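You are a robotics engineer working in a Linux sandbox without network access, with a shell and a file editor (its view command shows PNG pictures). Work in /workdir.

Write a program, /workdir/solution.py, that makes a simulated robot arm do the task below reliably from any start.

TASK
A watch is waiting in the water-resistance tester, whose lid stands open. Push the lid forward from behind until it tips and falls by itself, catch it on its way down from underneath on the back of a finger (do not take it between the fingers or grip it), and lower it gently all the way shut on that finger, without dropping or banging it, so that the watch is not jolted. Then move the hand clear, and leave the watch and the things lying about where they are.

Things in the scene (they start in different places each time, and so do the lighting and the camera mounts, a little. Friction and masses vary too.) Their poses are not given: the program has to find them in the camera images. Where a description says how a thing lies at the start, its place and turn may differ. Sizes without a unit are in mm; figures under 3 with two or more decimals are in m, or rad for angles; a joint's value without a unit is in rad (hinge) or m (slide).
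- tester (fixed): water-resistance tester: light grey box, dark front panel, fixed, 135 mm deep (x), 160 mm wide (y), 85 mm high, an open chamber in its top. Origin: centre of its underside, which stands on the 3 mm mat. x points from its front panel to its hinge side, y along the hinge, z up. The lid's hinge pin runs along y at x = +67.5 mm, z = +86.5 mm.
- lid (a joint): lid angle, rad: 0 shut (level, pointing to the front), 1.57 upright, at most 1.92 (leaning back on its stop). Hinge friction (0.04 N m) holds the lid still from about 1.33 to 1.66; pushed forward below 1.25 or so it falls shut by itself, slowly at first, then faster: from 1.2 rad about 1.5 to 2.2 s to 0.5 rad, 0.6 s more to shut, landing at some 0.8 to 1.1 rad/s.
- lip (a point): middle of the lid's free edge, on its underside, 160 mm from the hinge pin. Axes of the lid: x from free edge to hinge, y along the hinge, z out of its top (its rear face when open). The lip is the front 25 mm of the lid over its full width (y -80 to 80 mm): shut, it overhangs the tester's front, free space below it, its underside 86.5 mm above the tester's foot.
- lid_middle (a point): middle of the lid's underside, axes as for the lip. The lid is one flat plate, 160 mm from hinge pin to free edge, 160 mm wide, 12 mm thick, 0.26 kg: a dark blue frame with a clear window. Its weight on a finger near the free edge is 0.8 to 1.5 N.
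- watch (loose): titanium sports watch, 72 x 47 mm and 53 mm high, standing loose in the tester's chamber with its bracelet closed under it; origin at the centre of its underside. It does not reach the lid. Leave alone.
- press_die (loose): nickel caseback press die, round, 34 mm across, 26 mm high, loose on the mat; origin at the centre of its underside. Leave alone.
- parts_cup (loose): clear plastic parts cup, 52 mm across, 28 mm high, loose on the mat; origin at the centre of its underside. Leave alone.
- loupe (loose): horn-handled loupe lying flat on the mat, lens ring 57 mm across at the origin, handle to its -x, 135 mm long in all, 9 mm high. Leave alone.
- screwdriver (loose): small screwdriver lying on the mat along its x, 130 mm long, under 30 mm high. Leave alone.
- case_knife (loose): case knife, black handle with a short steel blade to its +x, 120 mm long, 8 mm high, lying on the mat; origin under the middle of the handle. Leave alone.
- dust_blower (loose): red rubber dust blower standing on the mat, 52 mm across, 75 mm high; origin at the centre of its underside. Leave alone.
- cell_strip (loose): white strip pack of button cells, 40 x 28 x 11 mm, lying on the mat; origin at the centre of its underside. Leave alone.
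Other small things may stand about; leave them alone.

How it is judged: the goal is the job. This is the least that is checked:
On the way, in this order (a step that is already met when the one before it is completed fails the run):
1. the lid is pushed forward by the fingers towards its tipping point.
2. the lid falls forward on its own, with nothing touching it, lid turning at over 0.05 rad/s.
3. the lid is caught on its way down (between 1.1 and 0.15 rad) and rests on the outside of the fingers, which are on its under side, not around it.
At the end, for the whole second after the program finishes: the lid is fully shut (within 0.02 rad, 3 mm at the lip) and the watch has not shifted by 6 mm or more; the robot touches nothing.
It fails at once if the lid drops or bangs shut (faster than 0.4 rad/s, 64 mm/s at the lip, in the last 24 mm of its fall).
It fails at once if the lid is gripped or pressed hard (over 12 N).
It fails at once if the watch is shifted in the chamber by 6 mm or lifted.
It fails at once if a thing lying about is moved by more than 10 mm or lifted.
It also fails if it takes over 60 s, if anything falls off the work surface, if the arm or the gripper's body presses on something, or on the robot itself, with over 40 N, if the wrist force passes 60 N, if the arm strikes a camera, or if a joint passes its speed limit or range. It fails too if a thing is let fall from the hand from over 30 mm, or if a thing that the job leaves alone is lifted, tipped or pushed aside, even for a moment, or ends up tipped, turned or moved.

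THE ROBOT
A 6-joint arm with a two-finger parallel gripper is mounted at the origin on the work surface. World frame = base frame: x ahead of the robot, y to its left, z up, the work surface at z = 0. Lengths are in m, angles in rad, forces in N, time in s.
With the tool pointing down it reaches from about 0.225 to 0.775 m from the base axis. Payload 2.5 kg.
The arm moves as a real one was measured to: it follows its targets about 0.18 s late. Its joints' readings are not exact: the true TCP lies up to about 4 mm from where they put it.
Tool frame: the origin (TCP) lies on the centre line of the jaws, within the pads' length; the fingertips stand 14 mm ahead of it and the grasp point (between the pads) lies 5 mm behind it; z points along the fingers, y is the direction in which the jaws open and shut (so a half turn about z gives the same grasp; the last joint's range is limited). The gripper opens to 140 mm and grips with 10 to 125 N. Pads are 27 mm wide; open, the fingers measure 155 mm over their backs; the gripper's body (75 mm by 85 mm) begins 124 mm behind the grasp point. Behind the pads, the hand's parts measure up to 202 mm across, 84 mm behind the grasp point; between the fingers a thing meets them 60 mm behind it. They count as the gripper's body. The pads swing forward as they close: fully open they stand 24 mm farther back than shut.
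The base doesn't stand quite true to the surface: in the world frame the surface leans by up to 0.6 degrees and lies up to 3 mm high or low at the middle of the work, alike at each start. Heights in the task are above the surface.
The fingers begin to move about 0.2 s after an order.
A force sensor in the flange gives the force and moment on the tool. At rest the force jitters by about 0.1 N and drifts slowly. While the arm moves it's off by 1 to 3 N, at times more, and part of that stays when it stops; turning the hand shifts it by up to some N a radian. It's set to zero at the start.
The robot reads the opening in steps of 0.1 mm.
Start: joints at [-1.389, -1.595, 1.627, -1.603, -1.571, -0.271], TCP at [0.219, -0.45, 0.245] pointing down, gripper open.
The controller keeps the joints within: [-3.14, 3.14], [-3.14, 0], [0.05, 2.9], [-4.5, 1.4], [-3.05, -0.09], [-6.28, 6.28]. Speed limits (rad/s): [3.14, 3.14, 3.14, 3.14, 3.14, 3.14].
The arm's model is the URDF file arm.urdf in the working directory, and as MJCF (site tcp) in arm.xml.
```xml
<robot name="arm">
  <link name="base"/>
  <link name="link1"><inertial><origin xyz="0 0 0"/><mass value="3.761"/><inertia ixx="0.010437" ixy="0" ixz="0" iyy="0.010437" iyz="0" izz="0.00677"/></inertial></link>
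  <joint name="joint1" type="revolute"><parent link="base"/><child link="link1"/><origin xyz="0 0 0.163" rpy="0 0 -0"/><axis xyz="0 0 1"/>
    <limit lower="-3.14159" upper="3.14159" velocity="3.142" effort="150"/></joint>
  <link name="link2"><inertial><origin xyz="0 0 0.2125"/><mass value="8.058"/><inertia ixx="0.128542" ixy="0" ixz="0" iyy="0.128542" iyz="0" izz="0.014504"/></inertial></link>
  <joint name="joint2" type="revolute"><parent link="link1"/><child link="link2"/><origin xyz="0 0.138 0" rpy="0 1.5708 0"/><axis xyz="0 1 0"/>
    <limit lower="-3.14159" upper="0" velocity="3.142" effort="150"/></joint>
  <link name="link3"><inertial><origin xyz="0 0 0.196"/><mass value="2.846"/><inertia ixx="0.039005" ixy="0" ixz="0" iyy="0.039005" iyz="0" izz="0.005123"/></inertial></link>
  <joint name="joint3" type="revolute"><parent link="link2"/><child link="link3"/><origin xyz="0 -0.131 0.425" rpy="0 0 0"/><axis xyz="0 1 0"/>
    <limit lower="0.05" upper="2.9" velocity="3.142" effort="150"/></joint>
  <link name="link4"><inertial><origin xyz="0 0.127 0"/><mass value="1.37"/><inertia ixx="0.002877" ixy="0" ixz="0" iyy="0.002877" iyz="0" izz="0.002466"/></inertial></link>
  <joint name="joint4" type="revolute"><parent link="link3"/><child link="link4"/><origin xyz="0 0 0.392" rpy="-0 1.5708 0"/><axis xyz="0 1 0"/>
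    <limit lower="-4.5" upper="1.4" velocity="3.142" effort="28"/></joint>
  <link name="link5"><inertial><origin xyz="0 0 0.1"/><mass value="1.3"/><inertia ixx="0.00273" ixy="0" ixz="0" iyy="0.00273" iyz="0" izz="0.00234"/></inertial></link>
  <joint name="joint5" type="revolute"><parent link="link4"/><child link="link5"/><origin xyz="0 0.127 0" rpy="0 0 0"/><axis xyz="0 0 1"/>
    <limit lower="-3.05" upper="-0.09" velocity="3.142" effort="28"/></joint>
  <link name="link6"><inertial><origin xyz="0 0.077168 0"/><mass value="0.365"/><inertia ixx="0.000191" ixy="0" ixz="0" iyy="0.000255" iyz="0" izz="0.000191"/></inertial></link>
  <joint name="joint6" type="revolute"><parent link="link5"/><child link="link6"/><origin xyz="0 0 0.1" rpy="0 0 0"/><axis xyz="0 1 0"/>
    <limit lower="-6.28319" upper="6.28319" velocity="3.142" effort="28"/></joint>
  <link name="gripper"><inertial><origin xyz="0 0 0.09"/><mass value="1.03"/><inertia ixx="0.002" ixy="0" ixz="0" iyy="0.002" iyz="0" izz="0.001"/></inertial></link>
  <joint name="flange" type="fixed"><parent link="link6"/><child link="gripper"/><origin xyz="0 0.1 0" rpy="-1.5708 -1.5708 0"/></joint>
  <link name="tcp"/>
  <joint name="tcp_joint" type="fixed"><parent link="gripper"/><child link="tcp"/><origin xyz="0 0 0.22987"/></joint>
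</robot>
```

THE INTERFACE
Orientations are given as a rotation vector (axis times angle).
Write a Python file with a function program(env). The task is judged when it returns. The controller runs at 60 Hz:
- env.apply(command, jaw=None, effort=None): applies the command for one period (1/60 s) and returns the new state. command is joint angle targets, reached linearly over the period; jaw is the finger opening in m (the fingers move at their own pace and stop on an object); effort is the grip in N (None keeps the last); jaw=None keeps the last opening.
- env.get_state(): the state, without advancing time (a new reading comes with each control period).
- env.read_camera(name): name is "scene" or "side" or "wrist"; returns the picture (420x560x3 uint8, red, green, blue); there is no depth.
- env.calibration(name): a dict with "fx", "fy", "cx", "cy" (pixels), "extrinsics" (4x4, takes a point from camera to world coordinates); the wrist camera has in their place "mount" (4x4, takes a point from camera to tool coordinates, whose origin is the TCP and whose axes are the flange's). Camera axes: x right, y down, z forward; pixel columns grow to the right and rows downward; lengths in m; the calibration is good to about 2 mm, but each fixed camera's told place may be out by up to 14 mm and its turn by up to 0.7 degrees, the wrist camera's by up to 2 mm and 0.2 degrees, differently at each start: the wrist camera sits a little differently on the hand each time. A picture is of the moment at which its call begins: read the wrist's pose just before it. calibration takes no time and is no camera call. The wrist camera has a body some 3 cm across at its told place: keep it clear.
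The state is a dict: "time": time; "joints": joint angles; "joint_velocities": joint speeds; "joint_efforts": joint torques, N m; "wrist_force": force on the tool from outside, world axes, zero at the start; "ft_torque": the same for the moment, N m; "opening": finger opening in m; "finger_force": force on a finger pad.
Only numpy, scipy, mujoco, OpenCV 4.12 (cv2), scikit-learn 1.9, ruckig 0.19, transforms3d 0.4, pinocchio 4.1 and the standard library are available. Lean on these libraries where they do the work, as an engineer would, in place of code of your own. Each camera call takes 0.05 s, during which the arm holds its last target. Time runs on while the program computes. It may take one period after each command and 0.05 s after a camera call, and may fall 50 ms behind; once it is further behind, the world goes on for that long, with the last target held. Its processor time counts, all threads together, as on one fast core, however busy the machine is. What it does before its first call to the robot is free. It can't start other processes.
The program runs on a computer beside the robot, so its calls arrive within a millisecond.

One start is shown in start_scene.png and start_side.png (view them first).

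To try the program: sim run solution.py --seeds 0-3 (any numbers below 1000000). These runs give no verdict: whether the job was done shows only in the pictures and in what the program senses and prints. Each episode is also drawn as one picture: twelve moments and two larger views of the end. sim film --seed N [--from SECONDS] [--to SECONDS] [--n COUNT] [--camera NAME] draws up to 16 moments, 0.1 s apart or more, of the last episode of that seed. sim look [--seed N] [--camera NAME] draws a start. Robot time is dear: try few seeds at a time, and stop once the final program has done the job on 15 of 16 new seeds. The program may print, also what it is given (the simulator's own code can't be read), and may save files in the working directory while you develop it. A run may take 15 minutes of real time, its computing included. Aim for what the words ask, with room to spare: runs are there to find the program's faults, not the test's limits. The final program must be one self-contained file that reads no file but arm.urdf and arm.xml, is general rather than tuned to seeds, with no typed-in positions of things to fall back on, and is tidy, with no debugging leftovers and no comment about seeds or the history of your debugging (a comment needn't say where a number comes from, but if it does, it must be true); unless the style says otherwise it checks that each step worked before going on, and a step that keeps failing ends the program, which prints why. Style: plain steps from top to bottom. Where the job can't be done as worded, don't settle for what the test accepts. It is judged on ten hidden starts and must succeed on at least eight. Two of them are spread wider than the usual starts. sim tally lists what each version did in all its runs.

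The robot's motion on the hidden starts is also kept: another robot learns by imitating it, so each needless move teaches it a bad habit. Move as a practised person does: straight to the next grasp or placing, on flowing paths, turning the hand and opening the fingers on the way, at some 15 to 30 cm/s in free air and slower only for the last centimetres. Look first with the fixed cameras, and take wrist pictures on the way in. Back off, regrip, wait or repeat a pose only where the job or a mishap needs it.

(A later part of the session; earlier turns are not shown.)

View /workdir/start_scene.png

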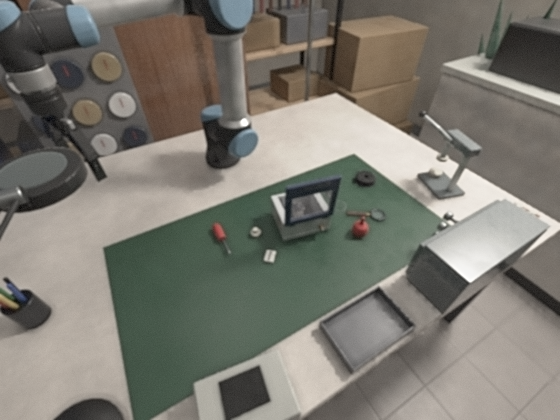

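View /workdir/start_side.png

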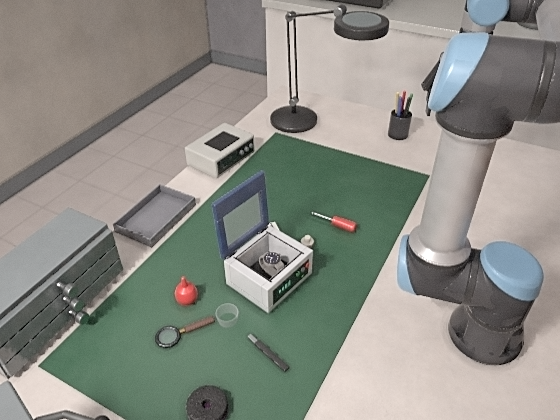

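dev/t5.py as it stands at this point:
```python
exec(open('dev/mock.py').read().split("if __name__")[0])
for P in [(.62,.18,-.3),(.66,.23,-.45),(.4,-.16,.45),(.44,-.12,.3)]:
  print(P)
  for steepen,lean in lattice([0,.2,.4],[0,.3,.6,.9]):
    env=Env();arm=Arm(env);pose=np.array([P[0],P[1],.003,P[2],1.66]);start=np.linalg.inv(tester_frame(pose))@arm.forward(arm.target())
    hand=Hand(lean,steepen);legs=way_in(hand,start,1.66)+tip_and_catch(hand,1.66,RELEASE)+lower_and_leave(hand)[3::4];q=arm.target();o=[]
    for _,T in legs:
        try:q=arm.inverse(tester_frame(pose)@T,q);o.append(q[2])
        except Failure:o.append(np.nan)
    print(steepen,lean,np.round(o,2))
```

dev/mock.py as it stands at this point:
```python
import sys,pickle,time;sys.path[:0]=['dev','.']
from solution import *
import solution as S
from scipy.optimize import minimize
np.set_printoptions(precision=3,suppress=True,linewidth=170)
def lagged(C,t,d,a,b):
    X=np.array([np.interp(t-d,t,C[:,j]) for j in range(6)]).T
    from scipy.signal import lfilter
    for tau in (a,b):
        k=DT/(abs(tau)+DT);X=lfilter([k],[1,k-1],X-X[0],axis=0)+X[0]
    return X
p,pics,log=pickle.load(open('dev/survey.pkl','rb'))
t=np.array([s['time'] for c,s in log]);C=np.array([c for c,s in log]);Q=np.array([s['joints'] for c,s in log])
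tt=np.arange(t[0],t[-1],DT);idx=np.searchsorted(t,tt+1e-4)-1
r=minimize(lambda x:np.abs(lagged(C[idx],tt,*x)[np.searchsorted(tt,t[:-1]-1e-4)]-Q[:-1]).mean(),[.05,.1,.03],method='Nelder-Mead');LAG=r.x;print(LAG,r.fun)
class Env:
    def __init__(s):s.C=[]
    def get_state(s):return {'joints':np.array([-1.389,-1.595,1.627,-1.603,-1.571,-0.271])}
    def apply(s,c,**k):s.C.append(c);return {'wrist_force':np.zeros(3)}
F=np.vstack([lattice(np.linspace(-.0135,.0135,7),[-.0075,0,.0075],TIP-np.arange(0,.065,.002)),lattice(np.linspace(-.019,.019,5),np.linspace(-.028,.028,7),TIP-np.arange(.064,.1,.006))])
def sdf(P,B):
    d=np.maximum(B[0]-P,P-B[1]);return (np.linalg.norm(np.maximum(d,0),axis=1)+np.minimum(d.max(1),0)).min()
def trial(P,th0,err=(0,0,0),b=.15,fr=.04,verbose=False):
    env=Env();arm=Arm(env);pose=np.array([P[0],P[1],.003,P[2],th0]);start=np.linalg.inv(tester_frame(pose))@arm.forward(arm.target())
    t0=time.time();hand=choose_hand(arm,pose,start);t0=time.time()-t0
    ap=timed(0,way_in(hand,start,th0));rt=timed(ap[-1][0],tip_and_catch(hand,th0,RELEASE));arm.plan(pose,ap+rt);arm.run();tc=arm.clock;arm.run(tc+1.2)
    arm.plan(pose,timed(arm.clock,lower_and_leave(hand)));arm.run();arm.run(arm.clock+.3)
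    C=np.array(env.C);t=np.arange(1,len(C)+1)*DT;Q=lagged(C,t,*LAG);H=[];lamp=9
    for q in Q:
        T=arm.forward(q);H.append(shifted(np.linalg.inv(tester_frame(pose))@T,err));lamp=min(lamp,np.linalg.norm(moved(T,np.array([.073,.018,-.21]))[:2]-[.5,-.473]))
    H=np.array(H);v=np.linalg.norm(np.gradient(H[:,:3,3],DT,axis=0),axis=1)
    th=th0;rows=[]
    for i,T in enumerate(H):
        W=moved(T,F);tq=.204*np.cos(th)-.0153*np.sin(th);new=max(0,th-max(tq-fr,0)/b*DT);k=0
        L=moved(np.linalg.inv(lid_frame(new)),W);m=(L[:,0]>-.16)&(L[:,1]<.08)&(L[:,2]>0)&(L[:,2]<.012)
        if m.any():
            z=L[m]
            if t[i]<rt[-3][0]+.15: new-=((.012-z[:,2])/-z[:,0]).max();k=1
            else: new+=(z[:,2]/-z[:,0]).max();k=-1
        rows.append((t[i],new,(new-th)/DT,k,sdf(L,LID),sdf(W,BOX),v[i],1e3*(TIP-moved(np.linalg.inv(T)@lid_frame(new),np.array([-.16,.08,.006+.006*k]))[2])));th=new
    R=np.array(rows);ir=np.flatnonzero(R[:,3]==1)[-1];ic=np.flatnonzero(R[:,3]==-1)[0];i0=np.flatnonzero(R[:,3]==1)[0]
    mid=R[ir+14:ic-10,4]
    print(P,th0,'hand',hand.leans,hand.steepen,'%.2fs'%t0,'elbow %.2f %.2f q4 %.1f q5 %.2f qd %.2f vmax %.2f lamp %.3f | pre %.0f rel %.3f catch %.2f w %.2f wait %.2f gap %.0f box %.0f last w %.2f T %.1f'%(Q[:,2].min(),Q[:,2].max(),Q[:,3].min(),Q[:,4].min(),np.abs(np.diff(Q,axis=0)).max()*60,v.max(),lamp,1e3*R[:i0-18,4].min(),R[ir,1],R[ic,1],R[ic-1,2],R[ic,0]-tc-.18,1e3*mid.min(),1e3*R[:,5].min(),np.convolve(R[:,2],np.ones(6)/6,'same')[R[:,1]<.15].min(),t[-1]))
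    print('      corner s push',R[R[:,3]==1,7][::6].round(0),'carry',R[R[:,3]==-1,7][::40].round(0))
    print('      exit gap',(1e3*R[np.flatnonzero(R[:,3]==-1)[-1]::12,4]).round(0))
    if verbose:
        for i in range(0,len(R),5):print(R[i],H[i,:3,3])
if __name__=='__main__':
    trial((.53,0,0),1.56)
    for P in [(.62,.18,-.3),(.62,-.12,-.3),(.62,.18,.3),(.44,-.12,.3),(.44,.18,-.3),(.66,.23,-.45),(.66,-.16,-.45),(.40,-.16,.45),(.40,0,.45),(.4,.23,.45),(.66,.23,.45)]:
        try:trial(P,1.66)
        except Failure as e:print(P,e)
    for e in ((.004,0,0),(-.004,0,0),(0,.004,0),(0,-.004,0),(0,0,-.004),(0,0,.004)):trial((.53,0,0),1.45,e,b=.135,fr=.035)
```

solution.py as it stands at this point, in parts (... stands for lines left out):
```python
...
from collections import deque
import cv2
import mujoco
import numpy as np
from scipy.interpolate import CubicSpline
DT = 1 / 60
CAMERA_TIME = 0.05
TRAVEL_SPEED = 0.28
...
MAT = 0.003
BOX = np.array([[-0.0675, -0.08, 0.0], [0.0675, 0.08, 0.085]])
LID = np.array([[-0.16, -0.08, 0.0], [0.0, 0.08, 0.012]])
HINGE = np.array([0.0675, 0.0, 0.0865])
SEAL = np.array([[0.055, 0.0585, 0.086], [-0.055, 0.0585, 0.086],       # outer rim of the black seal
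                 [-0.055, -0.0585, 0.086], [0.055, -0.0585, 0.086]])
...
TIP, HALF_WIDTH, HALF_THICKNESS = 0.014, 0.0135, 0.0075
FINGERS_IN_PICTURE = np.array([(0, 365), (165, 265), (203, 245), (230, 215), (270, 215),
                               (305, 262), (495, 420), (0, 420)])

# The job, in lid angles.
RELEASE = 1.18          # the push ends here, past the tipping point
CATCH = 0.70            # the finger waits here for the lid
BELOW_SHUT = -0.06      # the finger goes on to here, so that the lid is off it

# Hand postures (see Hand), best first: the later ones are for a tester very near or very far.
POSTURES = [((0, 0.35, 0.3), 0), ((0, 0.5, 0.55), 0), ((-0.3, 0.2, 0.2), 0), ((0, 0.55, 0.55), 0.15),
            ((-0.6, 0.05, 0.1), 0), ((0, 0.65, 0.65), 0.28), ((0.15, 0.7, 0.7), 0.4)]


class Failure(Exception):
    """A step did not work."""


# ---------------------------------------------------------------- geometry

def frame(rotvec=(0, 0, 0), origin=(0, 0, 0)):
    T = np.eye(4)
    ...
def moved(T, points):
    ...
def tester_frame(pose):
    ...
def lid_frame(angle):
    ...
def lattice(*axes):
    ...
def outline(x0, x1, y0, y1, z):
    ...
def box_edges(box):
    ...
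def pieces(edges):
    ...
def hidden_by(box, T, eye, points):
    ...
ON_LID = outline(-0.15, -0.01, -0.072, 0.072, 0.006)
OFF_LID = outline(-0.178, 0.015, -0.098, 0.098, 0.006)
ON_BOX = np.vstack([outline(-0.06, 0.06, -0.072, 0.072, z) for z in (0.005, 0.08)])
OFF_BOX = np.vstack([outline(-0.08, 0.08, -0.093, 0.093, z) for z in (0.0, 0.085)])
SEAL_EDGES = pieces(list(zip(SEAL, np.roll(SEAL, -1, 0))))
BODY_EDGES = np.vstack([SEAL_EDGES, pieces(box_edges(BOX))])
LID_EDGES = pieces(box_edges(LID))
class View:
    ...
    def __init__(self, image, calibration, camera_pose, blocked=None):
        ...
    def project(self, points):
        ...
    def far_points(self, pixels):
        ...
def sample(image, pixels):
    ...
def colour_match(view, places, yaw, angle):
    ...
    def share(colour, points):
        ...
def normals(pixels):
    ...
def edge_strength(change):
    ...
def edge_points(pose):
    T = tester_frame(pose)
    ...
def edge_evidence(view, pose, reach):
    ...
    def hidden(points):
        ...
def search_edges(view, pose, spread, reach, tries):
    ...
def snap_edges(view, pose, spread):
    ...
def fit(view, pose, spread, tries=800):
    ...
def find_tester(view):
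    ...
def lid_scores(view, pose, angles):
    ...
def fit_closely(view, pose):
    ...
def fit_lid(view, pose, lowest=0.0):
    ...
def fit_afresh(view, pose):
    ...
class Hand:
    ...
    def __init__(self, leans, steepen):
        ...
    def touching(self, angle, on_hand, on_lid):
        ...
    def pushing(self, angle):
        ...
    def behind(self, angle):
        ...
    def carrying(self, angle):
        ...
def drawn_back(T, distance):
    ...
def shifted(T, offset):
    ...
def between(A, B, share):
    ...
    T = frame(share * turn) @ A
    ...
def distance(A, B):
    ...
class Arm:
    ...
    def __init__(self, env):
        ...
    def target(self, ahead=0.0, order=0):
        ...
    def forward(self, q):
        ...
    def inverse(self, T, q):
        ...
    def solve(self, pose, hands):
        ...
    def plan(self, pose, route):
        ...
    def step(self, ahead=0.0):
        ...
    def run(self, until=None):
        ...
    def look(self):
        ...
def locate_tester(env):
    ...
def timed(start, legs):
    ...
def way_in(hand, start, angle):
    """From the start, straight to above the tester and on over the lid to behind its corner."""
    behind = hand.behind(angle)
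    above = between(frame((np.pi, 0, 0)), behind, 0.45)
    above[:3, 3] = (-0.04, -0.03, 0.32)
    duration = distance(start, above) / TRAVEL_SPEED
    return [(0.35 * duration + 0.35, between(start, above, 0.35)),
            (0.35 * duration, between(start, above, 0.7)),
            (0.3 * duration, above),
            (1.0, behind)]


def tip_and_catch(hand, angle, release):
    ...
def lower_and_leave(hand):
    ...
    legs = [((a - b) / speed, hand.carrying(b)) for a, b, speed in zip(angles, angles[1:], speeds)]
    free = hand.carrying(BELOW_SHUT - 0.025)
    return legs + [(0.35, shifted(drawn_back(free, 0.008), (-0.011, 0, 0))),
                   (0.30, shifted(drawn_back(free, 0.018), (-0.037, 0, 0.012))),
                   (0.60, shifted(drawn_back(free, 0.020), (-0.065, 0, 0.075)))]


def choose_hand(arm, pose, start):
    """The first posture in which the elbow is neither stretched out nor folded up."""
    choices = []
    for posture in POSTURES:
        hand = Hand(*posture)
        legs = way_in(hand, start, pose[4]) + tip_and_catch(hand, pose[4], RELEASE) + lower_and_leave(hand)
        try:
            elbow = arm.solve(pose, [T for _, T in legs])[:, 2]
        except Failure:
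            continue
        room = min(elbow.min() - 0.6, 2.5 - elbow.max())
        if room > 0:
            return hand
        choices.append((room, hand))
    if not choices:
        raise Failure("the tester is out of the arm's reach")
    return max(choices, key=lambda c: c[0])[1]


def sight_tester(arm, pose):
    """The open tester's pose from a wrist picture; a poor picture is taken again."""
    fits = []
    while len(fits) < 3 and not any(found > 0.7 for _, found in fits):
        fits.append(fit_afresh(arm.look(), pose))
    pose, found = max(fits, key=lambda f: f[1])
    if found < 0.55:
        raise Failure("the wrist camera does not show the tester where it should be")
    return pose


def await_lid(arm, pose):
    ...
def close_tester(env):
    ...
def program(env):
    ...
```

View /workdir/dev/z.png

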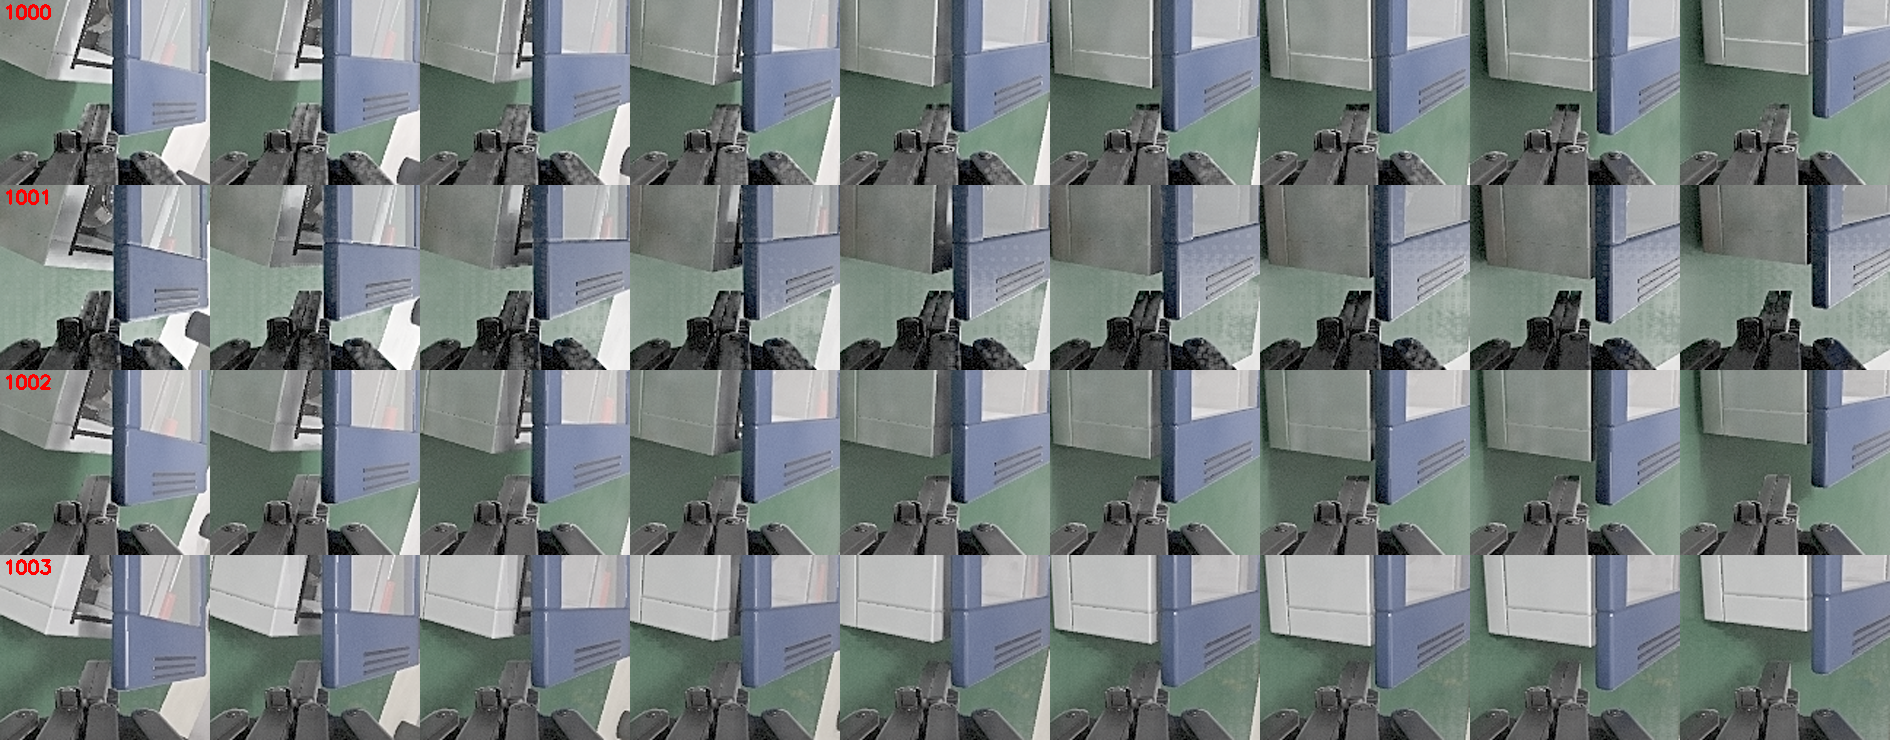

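```bash
cd /workdir; sim run solution.py --seeds 1004-1009 | tee dev/r1.txt
```

```text
seed 1004: ran (12.49 s, 0.16 s of it while the program computed)
  peaks (forces smoothed over 0.04 s; joint_speed as a share of its limit): {'wrist_N': 2.25, 'joint_speed': 0.31}
  printed:
    The lid rests on the finger at 0.73 rad.
    The lid is shut.
seed 1005: ran (13.02 s, 0.17 s of it while the program computed)
  peaks (forces smoothed over 0.04 s; joint_speed as a share of its limit): {'wrist_N': 1.99, 'joint_speed': 0.41}
  printed:
    The lid rests on the finger at 0.69 rad.
    The lid is shut.
seed 1006: stopped at 9.82 s: the arm or the gripper's body pressed on something with over 40 N (arm wrist2 on caseback_press_c8) (9.82 s, 0.17 s of it while the program computed)
  peaks (forces smoothed over 0.04 s; joint_speed as a share of its limit): {'wrist_N': 2.03, 'joint_speed': 0.36}
  printed:
    The lid rests on the finger at 0.71 rad.
seed 1007: ran (12.72 s, 0.17 s of it while the program computed)
  peaks (forces smoothed over 0.04 s; joint_speed as a share of its limit): {'wrist_N': 1.99, 'joint_speed': 0.4}
  printed:
    The lid rests on the finger at 0.70 rad.
    The lid is shut.
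seed 1008: ran (13.17 s, 0.13 s of it while the program computed)
  peaks (forces smoothed over 0.04 s; joint_speed as a share of its limit): {'wrist_N': 2.01, 'joint_speed': 0.33}
  printed:
    The lid rests on the finger at 0.72 rad.
    The lid is shut.
seed 1009: ran (13.07 s, 0.16 s of it while the program computed)
  peaks (forces smoothed over 0.04 s; joint_speed as a share of its limit): {'wrist_N': 1.99, 'joint_speed': 0.38}
  printed:
    The lid rests on the finger at 0.71 rad.
    The lid is shut.
seed 1004 drawn, picture: /workdir/pics/film_21_1004.png
seed 1005 drawn, picture: /workdir/pics/film_21_1005.png
seed 1006 drawn, picture: /workdir/pics/film_21_1006.png
seed 1007 drawn, picture: /workdir/pics/film_21_1007.png
seed 1008 drawn, picture: /workdir/pics/film_21_1008.png
seed 1009 drawn, picture: /workdir/pics/film_21_1009.png
6 run
```

View /workdir/pics/film_21_1006.png

```bash
cd /workdir; for c in side scene; do p=$(sim look --seed 1006 --camera $c | awk '{print $2}'); cp $p dev/looks/${c}_1006.png; done; python3 - <<'E'
import sys,pickle;sys.path[:0]=['dev','.']
from solution import *
for n in ('side','scene'):
    cal=pickle.load(open('dev/snap_1.pkl','rb'))[n][1];I=cv2.imread(f'dev/looks/{n}_1006.png');print(find_tester(View(I[:,:,::-1].copy(),cal,cal['extrinsics'])))
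o=[cv2.resize(cv2.imread(f'dev/looks/scene_{s}.png')[70:250,380:540],None,fx=2.5,fy=2.5,interpolation=cv2.INTER_CUBIC) for s in (1006,0,1,2)]
o2=[cv2.resize(cv2.imread(f'dev/looks/side_{s}.png')[330:420,0:160],None,fx=2.5,fy=2.5,interpolation=cv2.INTER_CUBIC) for s in (1006,0,3,7)]
cv2.imwrite('dev/z.png',np.vstack([np.hstack(o),np.hstack(o2)]))
E
```

View /workdir/dev/z.png

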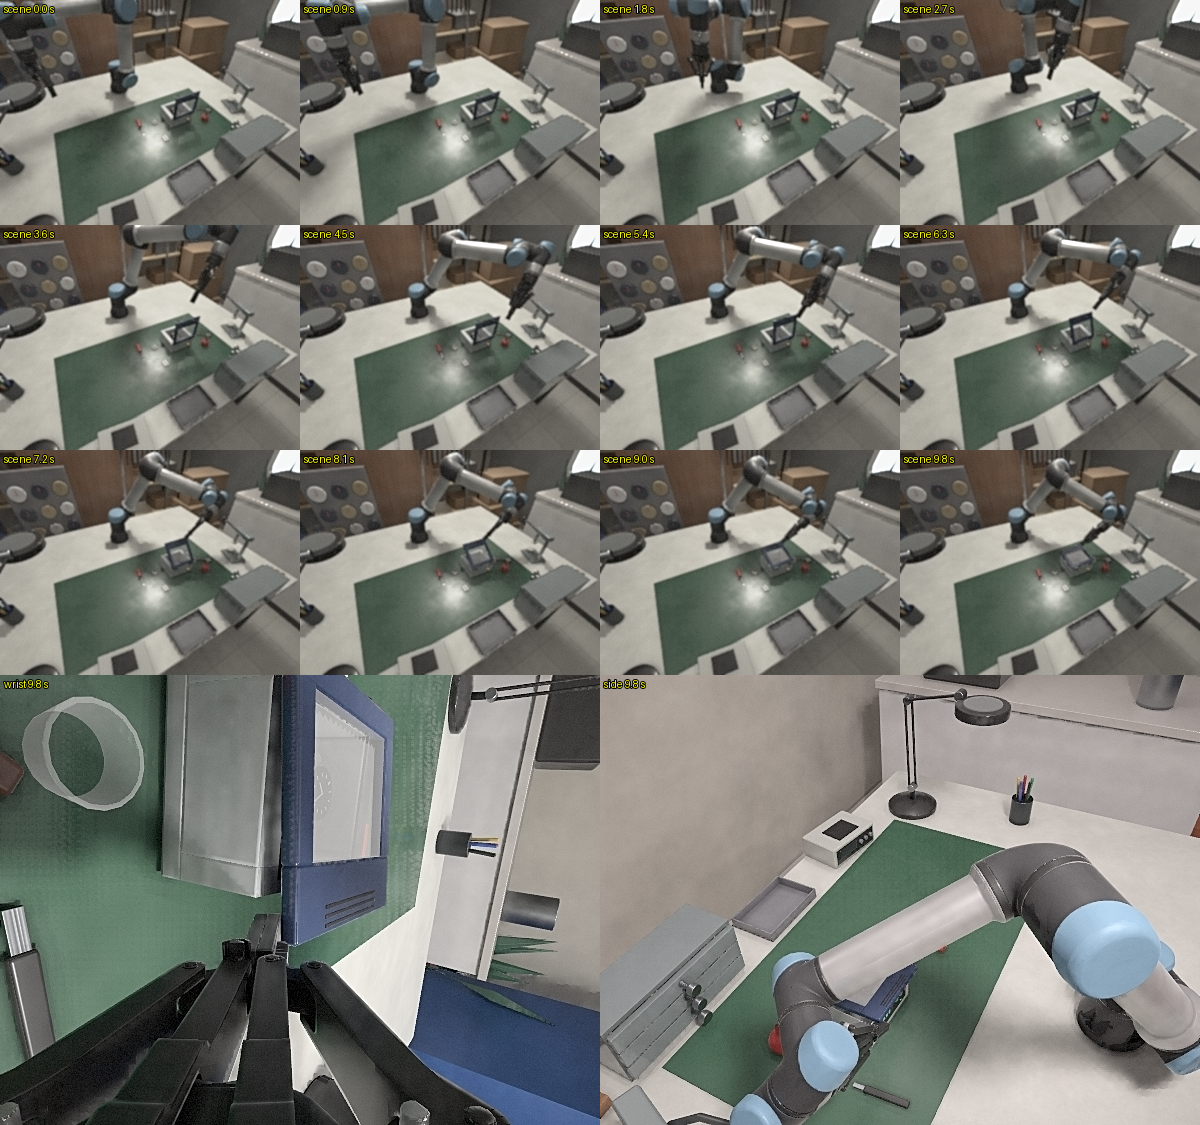

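```text
(np.float64(1.3751072883605957), array([0.50237077, 0.19221854, 0.00284977, 0.05774659, 1.5601662 ]))
(np.float64(0.9822172820568085), array([ 5.13209243e-01,  1.86740986e-01,  6.61030205e-04, -5.75316447e-02,
        1.54914553e+00]))
```

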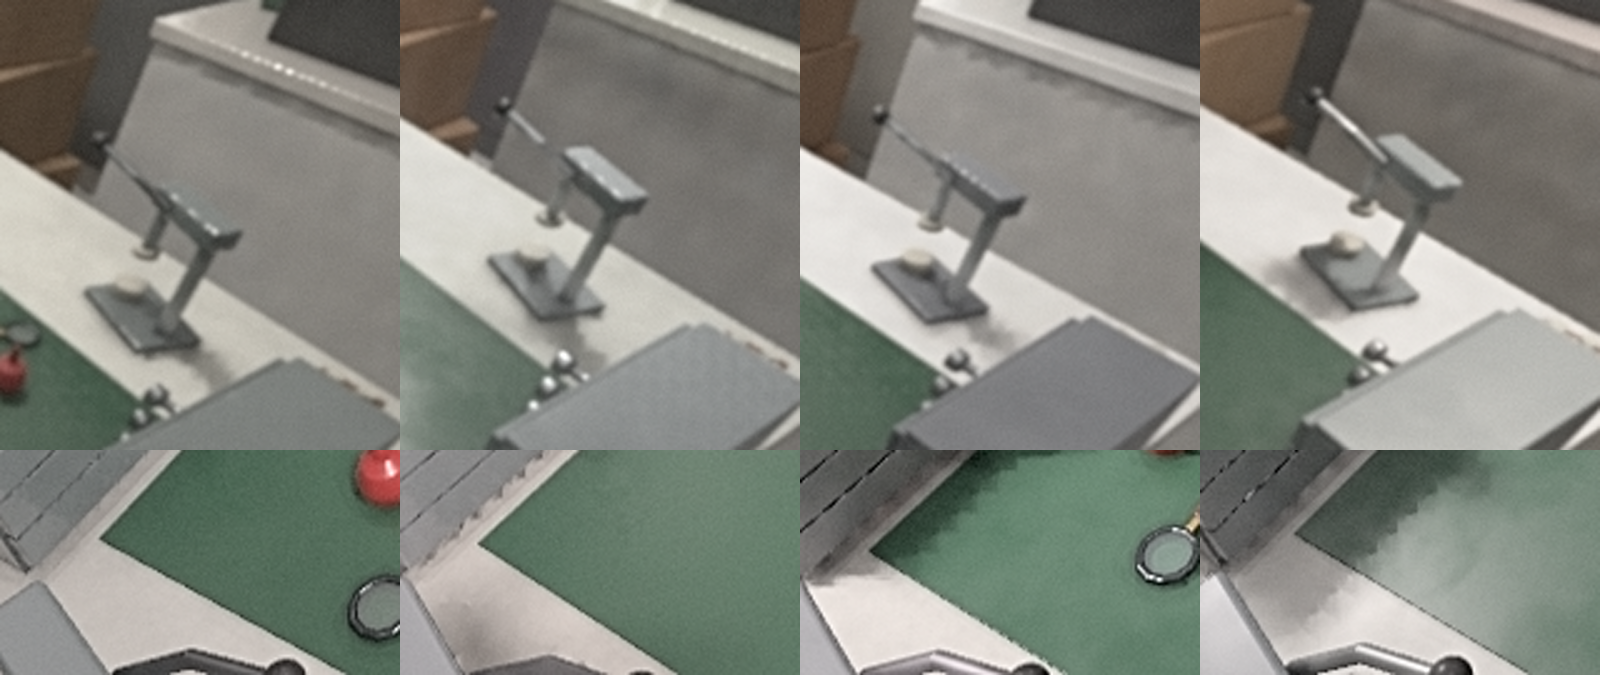

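```bash
cd /workdir; cat > dev/t11.py <<'E'
import sys,pickle;sys.path[:0]=['dev','.']
from solution import *
o=[]
for k in (0,1):
    d=pickle.load(open(f'dev/snap_{k}.pkl','rb'))
    o.append(np.hstack([cv2.resize(d['scene'][0][90:210,390:510,::-1],None,fx=6,fy=6,interpolation=cv2.INTER_CUBIC),cv2.resize(d['side'][0][300:420,0:160,::-1],None,fx=6,fy=6,interpolation=cv2.INTER_CUBIC)]))
cv2.imwrite('dev/z.png',np.vstack(o))
E
python3 dev/t11.py
```

View /workdir/dev/z.png

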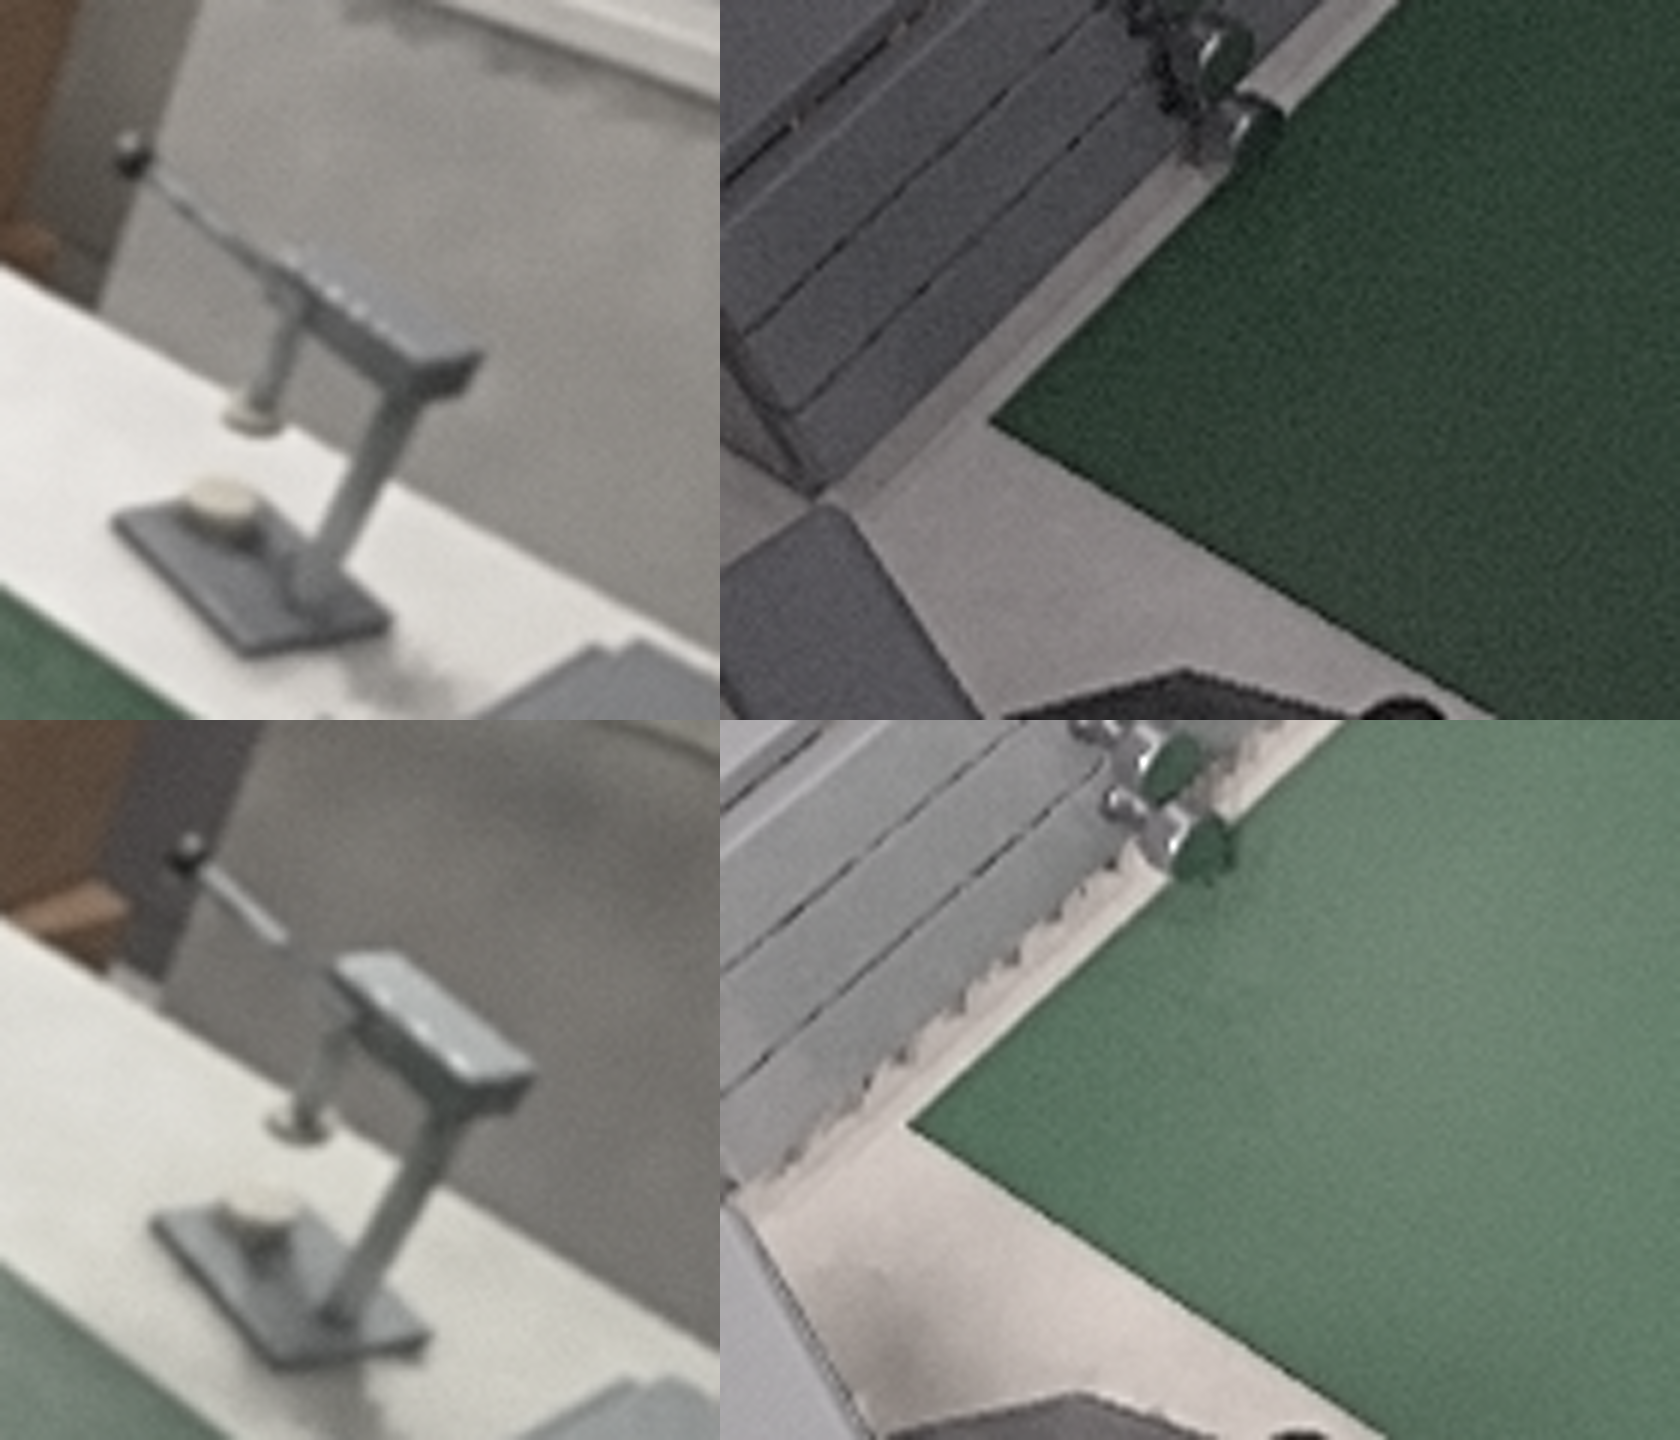

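```bash
cd /workdir; cat > dev/t12.py <<'E'
import numpy as np,pickle
np.set_printoptions(precision=3,suppress=True)
def tri(d,a,b):
    A=0;B=0
    for n,(u,v) in (('scene',(390+a[0]/6,90+a[1]/6)),('side',((b[0]-720)/6,300+b[1]/6))):
        c=d[n][1];E=np.array(c['extrinsics']);r=E[:3,:3]@[(u-c['cx'])/c['fx'],(v-c['cy'])/c['fy'],1];r/=np.linalg.norm(r)
        M=np.eye(3)-np.outer(r,r);A=A+M;B=B+M@E[:3,3]
    return np.linalg.solve(A,B)
d=pickle.load(open('dev/snap_0.pkl','rb'));print('knob',tri(d,(130,155),(1402,740)),'bend',tri(d,(215,235),(1185,690)),'head corner',tri(d,(425,365),(828,505)))
d=pickle.load(open('dev/snap_1.pkl','rb'));print('knob',tri(d,(185,135),(1300,755)),'bend',tri(d,(275,215),(1078,692)),'head corner',tri(d,(470,365),(722,490)))
E
python3 dev/t12.py
```

```text
knob [0.453 0.607 0.247] bend [0.521 0.614 0.223] head corner [0.659 0.617 0.206]
knob [0.441 0.619 0.263] bend [0.509 0.628 0.24 ] head corner [0.647 0.63  0.215]
```

```bash
cd /workdir; python3 - <<'E'
s=open('solution.py').read()
def rep(a,b):
    global s
    assert s.count(a)==1,a
    s=s.replace(a,b)
a=s.index('# Hand postures');b=s.index('class Failure')
s=s[:a]+'''# Hand postures (see Hand), best first: the later ones are for a tester very near, far off or far to the left.
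POSTURES = [((0, 0.35, 0.3), 0), ((0, 0.5, 0.55), 0), ((-0.3, 0.2, 0.2), 0), ((-0.6, 0.05, 0.1), 0),
            ((0, 0.4, 0.3), 0.15), ((0, 0.55, 0.55), 0.15), ((0, 0.45, 0.3), 0.28), ((0, 0.65, 0.65), 0.28),
            ((0, 0.5, 0.35), 0.4), ((0.15, 0.7, 0.7), 0.4)]

# The wrist's centre, WRIST behind the TCP, stays on this side of a plane that leans out over the mat's
# left edge, because bench equipment stands beyond it.
WRIST = 0.33
SIDE_NORMAL, SIDE_LIMIT = np.array([0, 1, -0.4]), 0.39


'''+s[b:]
a=s.index('def choose_hand');b=s.index('def sight_tester')
s=s[:a]+'''def choose_hand(arm, pose, start):
    """The first posture that keeps the wrist within its side limit and the elbow neither stretched out
    nor folded up; failing that, the one that comes nearest."""
    choices = []
    for posture in POSTURES:
        hand = Hand(*posture)
        legs = way_in(hand, start, pose[4]) + tip_and_catch(hand, pose[4], RELEASE) + lower_and_leave(hand)
        wrists = moved(tester_frame(pose), np.array([drawn_back(T, WRIST)[:3, 3] for _, T in legs]))
        side_room = SIDE_LIMIT - (wrists @ SIDE_NORMAL).max()
        if side_room < -0.04:
            continue
        try:
            elbow = arm.solve(pose, [T for _, T in legs])[:, 2]
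        except Failure:
            continue
        room = min(elbow.min() - 0.6, 2.5 - elbow.max(), 10 * side_room)
        if room > 0:
            return hand
        choices.append((room, hand))
    if not choices:
        raise Failure("the arm cannot get a finger under the lid where the tester stands")
    return max(choices, key=lambda c: c[0])[1]


'''+s[b:]
rep('''    return [(0.35 * duration + 0.35, between(start, above, 0.35)),
            (0.35 * duration, between(start, above, 0.7)),''','''    inwards = (-0.025, 0, 0)        # bows the path away from the bench lamp
    return [(0.35 * duration + 0.35, shifted(between(start, above, 0.35), inwards)),
            (0.35 * duration, shifted(between(start, above, 0.7), inwards)),''')
rep('From the start, straight to above','From the start to above')
open('solution.py','w').write(s)
s=open('dev/mock.py').read()
s=s.replace("H=[];lamp=9","H=[];lamp=9;press=9;LEV=np.vstack([np.linspace([.447,.613,.255],[.56,.62,.21],12),np.linspace([.56,.62,.21],[.68,.62,.21],12)])")
s=s.replace("-[.5,-.473]))","-[.5,-.473]));press=min(press,np.linalg.norm(LEV-arm.data.xpos[6],axis=1).min())")
s=s.replace("    print('      corner s","    return hand.steepen,press,lamp,mid.min(),R[:,5].min(),R[:i0-18,4].min(),Q[:,2].min(),Q[:,2].max(),np.abs(np.diff(Q,axis=0)).max()*60,v.max(),R[ir,1],t0\n    print('      corner s")
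open('dev/mock.py','w').write(s)
E
cat > dev/sweep.py <<'E'
exec(open('dev/mock.py').read().split("if __name__")[0])
import io,contextlib
rng=np.random.default_rng(int(sys.argv[1]));O=[]
for k in range(70):
    P=rng.uniform([.40,-.17,-.45],[.66,.25,.45]);th=rng.uniform(1.42,1.68)
    try:
        with contextlib.redirect_stdout(io.StringIO()):r=trial(P,th)
        O.append((*P,*r))
    except Failure as e:print(P,e)
np.save(f'dev/sw{sys.argv[1]}.npy',O)
E
export OMP_NUM_THREADS=1; for i in 0 1 2 3; do python3 dev/sweep.py $i & done; wait; python3 - <<'E'
import numpy as np
np.set_printoptions(precision=3,suppress=True,linewidth=170)
O=np.vstack([np.load(f'/workdir/dev/sw{i}.npy') for i in range(4)])
print('x y yaw steep press lamp gap box pre elbmin elbmax qd v rel t');print(O.min(0));print(O.max(0));print(np.unique(O[:,3],return_counts=True))
print(O[np.argsort(O[:,4])[:6]]);print(O[np.argsort(O[:,6])[:4]])
E
```

```text
[0.052 0.085 0.032] 7.322322038413825e-05
[0.052 0.085 0.032] 7.322322038413825e-05
[0.052 0.085 0.032] 7.322322038413825e-05
[0.052 0.085 0.032] 7.322322038413825e-05
x y yaw steep press lamp gap box pre elbmin elbmax qd v rel t
[ 0.4   -0.17  -0.449  0.     0.114  0.125  0.007  0.01  -0.006  0.348  1.648  0.878  0.288  1.186  0.016]
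[0.66  0.248 0.449 0.4   0.467 0.252 0.014 0.011 0.023 1.627 2.679 1.664 0.345 1.201 0.264]
(array([0.  , 0.15, 0.28, 0.4 ]), array([184,  35,  32,  29]))
[[ 0.441  0.23  -0.311  0.4    0.114  0.243  0.012  0.01   0.019  1.251  1.916  1.195  0.295  1.199  0.105]
 [ 0.646  0.184  0.22   0.15   0.117  0.186  0.012  0.01   0.018  0.806  1.771  0.98   0.31   1.2    0.041]
 [ 0.54   0.155  0.026  0.15   0.118  0.209  0.012  0.01   0.019  1.081  1.825  1.141  0.303  1.199  0.045]
 [ 0.555  0.215  0.171  0.28   0.123  0.211  0.013  0.01   0.019  1.089  1.845  0.965  0.306  1.199  0.073]
 [ 0.45   0.167 -0.278  0.28   0.124  0.237  0.013  0.01   0.02   1.198  1.885  1.123  0.296  1.198  0.086]
 [ 0.562  0.156  0.102  0.15   0.127  0.203  0.012  0.01   0.018  1.065  1.812  1.107  0.305  1.199  0.064]]
[[ 0.605  0.162 -0.401  0.28   0.159  0.199  0.007  0.01   0.018  0.778  1.802  1.656  0.306  1.196  0.092]
 [ 0.405  0.18  -0.361  0.4    0.156  0.248  0.007  0.01  -0.006  1.409  1.923  1.198  0.295  1.186  0.111]
 [ 0.633  0.181 -0.103  0.28   0.142  0.193  0.008  0.01   0.014  1.112  1.812  1.664  0.307  1.196  0.106]
 [ 0.644  0.056 -0.442  0.15   0.208  0.18   0.008  0.01   0.023  0.779  1.73   1.426  0.307  1.196  0.088]]
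```

```bash
cd /workdir; cat > dev/t13.py <<'E'
exec(open('dev/mock.py').read().split("if __name__")[0])
O=np.vstack([np.load(f'/workdir/dev/sw{i}.npy') for i in range(4)]);print(O[np.argsort(O[:,8])[:6]])
ALL=list(S.POSTURES)
for post in ALL[1:]:
    S.POSTURES[:]=[post]
    for th in (1.45,1.68,1.9):
        try:trial((.55,.05,0),th)
        except Exception as e:print(e)
E
python3 dev/t13.py | cut -c1-200
```

```text
[0.052 0.085 0.032] 7.322322038413825e-05
[[ 0.405  0.18  -0.361  0.4    0.156  0.248  0.007  0.01  -0.006  1.409  1.923  1.198  0.295  1.186  0.111]
 [ 0.633  0.181 -0.103  0.28   0.142  0.193  0.008  0.01   0.014  1.112  1.812  1.664  0.307  1.196  0.106]
 [ 0.533  0.229 -0.32   0.4    0.131  0.222  0.013  0.01   0.016  1.008  1.863  1.418  0.296  1.199  0.135]
 [ 0.427 -0.169  0.366  0.     0.467  0.182  0.014  0.01   0.017  1.627  2.645  1.211  0.345  1.2    0.264]
 [ 0.426 -0.154  0.182  0.     0.416  0.189  0.013  0.01   0.017  1.627  2.413  1.065  0.333  1.201  0.071]
 [ 0.404 -0.043  0.449  0.     0.386  0.207  0.014  0.01   0.017  1.627  2.476  1.201  0.328  1.2    0.07 ]]
(0.55, 0.05, 0) 1.45 hand (0, 0.5, 0.55) 0 0.02s elbow 1.41 1.80 q4 -2.1 q5 -2.59 qd 1.58 vmax 0.31 lamp 0.195 | pre 23 rel 1.195 catch 0.70 w -0.70 wait 0.37 gap 8 box 11 last w -0.20 T 11.9
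(0.55, 0.05, 0) 1.68 hand (0, 0.5, 0.55) 0 0.02s elbow 1.41 1.80 q4 -2.2 q5 -2.59 qd 1.58 vmax 0.31 lamp 0.194 | pre 20 rel 1.195 catch 0.70 w -0.70 wait 0.39 gap 9 box 11 last w -0.20 T 12.3
(0.55, 0.05, 0) 1.9 hand (0, 0.5, 0.55) 0 0.02s elbow 1.40 1.80 q4 -2.3 q5 -2.59 qd 1.58 vmax 0.31 lamp 0.194 | pre 18 rel 1.197 catch 0.70 w -0.69 wait 0.39 gap 8 box 11 last w -0.20 T 12.7
(0.55, 0.05, 0) 1.45 hand (-0.3, 0.2, 0.2) 0 0.02s elbow 1.07 1.77 q4 -1.6 q5 -2.48 qd 1.18 vmax 0.31 lamp 0.194 | pre 19 rel 1.199 catch 0.70 w -0.69 wait 0.37 gap 13 box 11 last w -0.19 T 11.9
(0.55, 0.05, 0) 1.68 hand (-0.3, 0.2, 0.2) 0 0.02s elbow 1.02 1.76 q4 -1.7 q5 -2.48 qd 1.18 vmax 0.31 lamp 0.193 | pre 17 rel 1.199 catch 0.70 w -0.70 wait 0.40 gap 13 box 11 last w -0.19 T 12.3
(0.55, 0.05, 0) 1.9 hand (-0.3, 0.2, 0.2) 0 0.02s elbow 0.96 1.76 q4 -1.7 q5 -2.48 qd 1.18 vmax 0.31 lamp 0.193 | pre 15 rel 1.200 catch 0.70 w -0.69 wait 0.40 gap 13 box 11 last w -0.19 T 12.7
(0.55, 0.05, 0) 1.45 hand (-0.6, 0.05, 0.1) 0 0.02s elbow 0.92 1.76 q4 -1.6 q5 -2.43 qd 1.11 vmax 0.31 lamp 0.193 | pre 17 rel 1.199 catch 0.70 w -0.70 wait 0.39 gap 14 box 10 last w -0.19 T 11.9
(0.55, 0.05, 0) 1.68 hand (-0.6, 0.05, 0.1) 0 0.02s elbow 0.85 1.75 q4 -1.6 q5 -2.43 qd 1.11 vmax 0.31 lamp 0.192 | pre 17 rel 1.202 catch 0.70 w -0.69 wait 0.40 gap 13 box 10 last w -0.19 T 12.3
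(0.55, 0.05, 0) 1.9 hand (-0.6, 0.05, 0.1) 0 0.02s elbow 0.77 1.75 q4 -1.6 q5 -2.43 qd 1.11 vmax 0.31 lamp 0.192 | pre 15 rel 1.201 catch 0.70 w -0.69 wait 0.40 gap 14 box 10 last w -0.19 T 12.7
(0.55, 0.05, 0) 1.45 hand (0, 0.4, 0.3) 0.15 0.02s elbow 1.27 1.82 q4 -1.9 q5 -2.46 qd 1.12 vmax 0.31 lamp 0.196 | pre 20 rel 1.198 catch 0.70 w -0.69 wait 0.37 gap 12 box 10 last w -0.20 T 11.9
(0.55, 0.05, 0) 1.68 hand (0, 0.4, 0.3) 0.15 0.02s elbow 1.23 1.82 q4 -1.9 q5 -2.46 qd 1.12 vmax 0.31 lamp 0.195 | pre 18 rel 1.199 catch 0.70 w -0.69 wait 0.39 gap 12 box 10 last w -0.20 T 12.3
(0.55, 0.05, 0) 1.9 hand (0, 0.4, 0.3) 0.15 0.02s elbow 1.18 1.82 q4 -1.9 q5 -2.46 qd 1.12 vmax 0.31 lamp 0.195 | pre 16 rel 1.200 catch 0.70 w -0.69 wait 0.40 gap 12 box 10 last w -0.20 T 12.7
(0.55, 0.05, 0) 1.45 hand (0, 0.55, 0.55) 0.15 0.02s elbow 1.47 1.92 q4 -2.3 q5 -2.53 qd 1.52 vmax 0.31 lamp 0.197 | pre 22 rel 1.195 catch 0.70 w -0.70 wait 0.37 gap 8 box 10 last w -0.20 T 11.9
(0.55, 0.05, 0) 1.68 hand (0, 0.55, 0.55) 0.15 0.02s elbow 1.47 1.92 q4 -2.3 q5 -2.53 qd 1.52 vmax 0.31 lamp 0.195 | pre 18 rel 1.195 catch 0.70 w -0.70 wait 0.39 gap 9 box 10 last w -0.20 T 12.3
(0.55, 0.05, 0) 1.9 hand (0, 0.55, 0.55) 0.15 0.02s elbow 1.46 1.92 q4 -2.4 q5 -2.53 qd 1.52 vmax 0.31 lamp 0.195 | pre 16 rel 1.197 catch 0.70 w -0.69 wait 0.39 gap 8 box 10 last w -0.20 T 12.7
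(0.55, 0.05, 0) 1.45 hand (0, 0.45, 0.3) 0.28 0.02s elbow 1.32 1.92 q4 -2.1 q5 -2.39 qd 0.96 vmax 0.31 lamp 0.199 | pre 19 rel 1.199 catch 0.70 w -0.69 wait 0.37 gap 13 box 10 last w -0.21 T 11.9
(0.55, 0.05, 0) 1.68 hand (0, 0.45, 0.3) 0.28 0.02s elbow 1.28 1.92 q4 -2.1 q5 -2.39 qd 0.96 vmax 0.31 lamp 0.197 | pre 17 rel 1.199 catch 0.70 w -0.69 wait 0.39 gap 13 box 10 last w -0.21 T 12.3
(0.55, 0.05, 0) 1.9 hand (0, 0.45, 0.3) 0.28 0.02s elbow 1.24 1.92 q4 -2.1 q5 -2.39 qd 1.20 vmax 0.31 lamp 0.197 | pre 16 rel 1.200 catch 0.70 w -0.69 wait 0.40 gap 13 box 10 last w -0.21 T 12.7
(0.55, 0.05, 0) 1.45 hand (0, 0.65, 0.65) 0.28 0.02s elbow 1.56 2.06 q4 -2.5 q5 -2.49 qd 1.65 vmax 0.31 lamp 0.198 | pre 19 rel 1.194 catch 0.70 w -0.69 wait 0.35 gap 8 box 10 last w -0.20 T 11.9
(0.55, 0.05, 0) 1.68 hand (0, 0.65, 0.65) 0.28 0.02s elbow 1.57 2.06 q4 -2.6 q5 -2.49 qd 1.64 vmax 0.31 lamp 0.197 | pre 14 rel 1.194 catch 0.70 w -0.69 wait 0.37 gap 9 box 10 last w -0.20 T 12.3
(0.55, 0.05, 0) 1.9 hand (0, 0.65, 0.65) 0.28 0.02s elbow 1.56 2.06 q4 -2.6 q5 -2.49 qd 1.64 vmax 0.31 lamp 0.197 | pre 11 rel 1.196 catch 0.70 w -0.69 wait 0.39 gap 8 box 10 last w -0.20 T 12.7
(0.55, 0.05, 0) 1.45 hand (0, 0.5, 0.35) 0.4 0.02s elbow 1.41 2.02 q4 -2.2 q5 -2.31 qd 0.93 vmax 0.31 lamp 0.200 | pre 20 rel 1.198 catch 0.70 w -0.69 wait 0.37 gap 12 box 10 last w -0.21 T 11.9
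(0.55, 0.05, 0) 1.68 hand (0, 0.5, 0.35) 0.4 0.02s elbow 1.39 2.02 q4 -2.2 q5 -2.31 qd 1.31 vmax 0.31 lamp 0.198 | pre 15 rel 1.199 catch 0.70 w -0.69 wait 0.39 gap 13 box 10 last w -0.21 T 12.3
(0.55, 0.05, 0) 1.9 hand (0, 0.5, 0.35) 0.4 0.02s elbow 1.36 2.02 q4 -2.2 q5 -2.31 qd 1.67 vmax 0.31 lamp 0.198 | pre 12 rel 1.200 catch 0.70 w -0.69 wait 0.40 gap 12 box 10 last w -0.21 T 12.7
(0.55, 0.05, 0) 1.45 hand (0.15, 0.7, 0.7) 0.4 0.02s elbow 1.61 2.16 q4 -2.6 q5 -2.40 qd 1.78 vmax 0.31 lamp 0.199 | pre 15 rel 1.194 catch 0.70 w -0.69 wait 0.35 gap 8 box 8 last w -0.20 T 11.9
(0.55, 0.05, 0) 1.68 hand (0.15, 0.7, 0.7) 0.4 0.02s elbow 1.63 2.16 q4 -2.7 q5 -2.40 qd 1.78 vmax 0.31 lamp 0.199 | pre 9 rel 1.193 catch 0.70 w -0.69 wait 0.37 gap 9 box 8 last w -0.20 T 12.3
(0.55, 0.05, 0) 1.9 hand (0.15, 0.7, 0.7) 0.4 0.02s elbow 1.63 2.16 q4 -2.7 q5 -2.40 qd 1.79 vmax 0.31 lamp 0.199 | pre 7 rel 1.196 catch 0.70 w -0.69 wait 0.39 gap 8 box 8 last w -0.20 T 12.7
```

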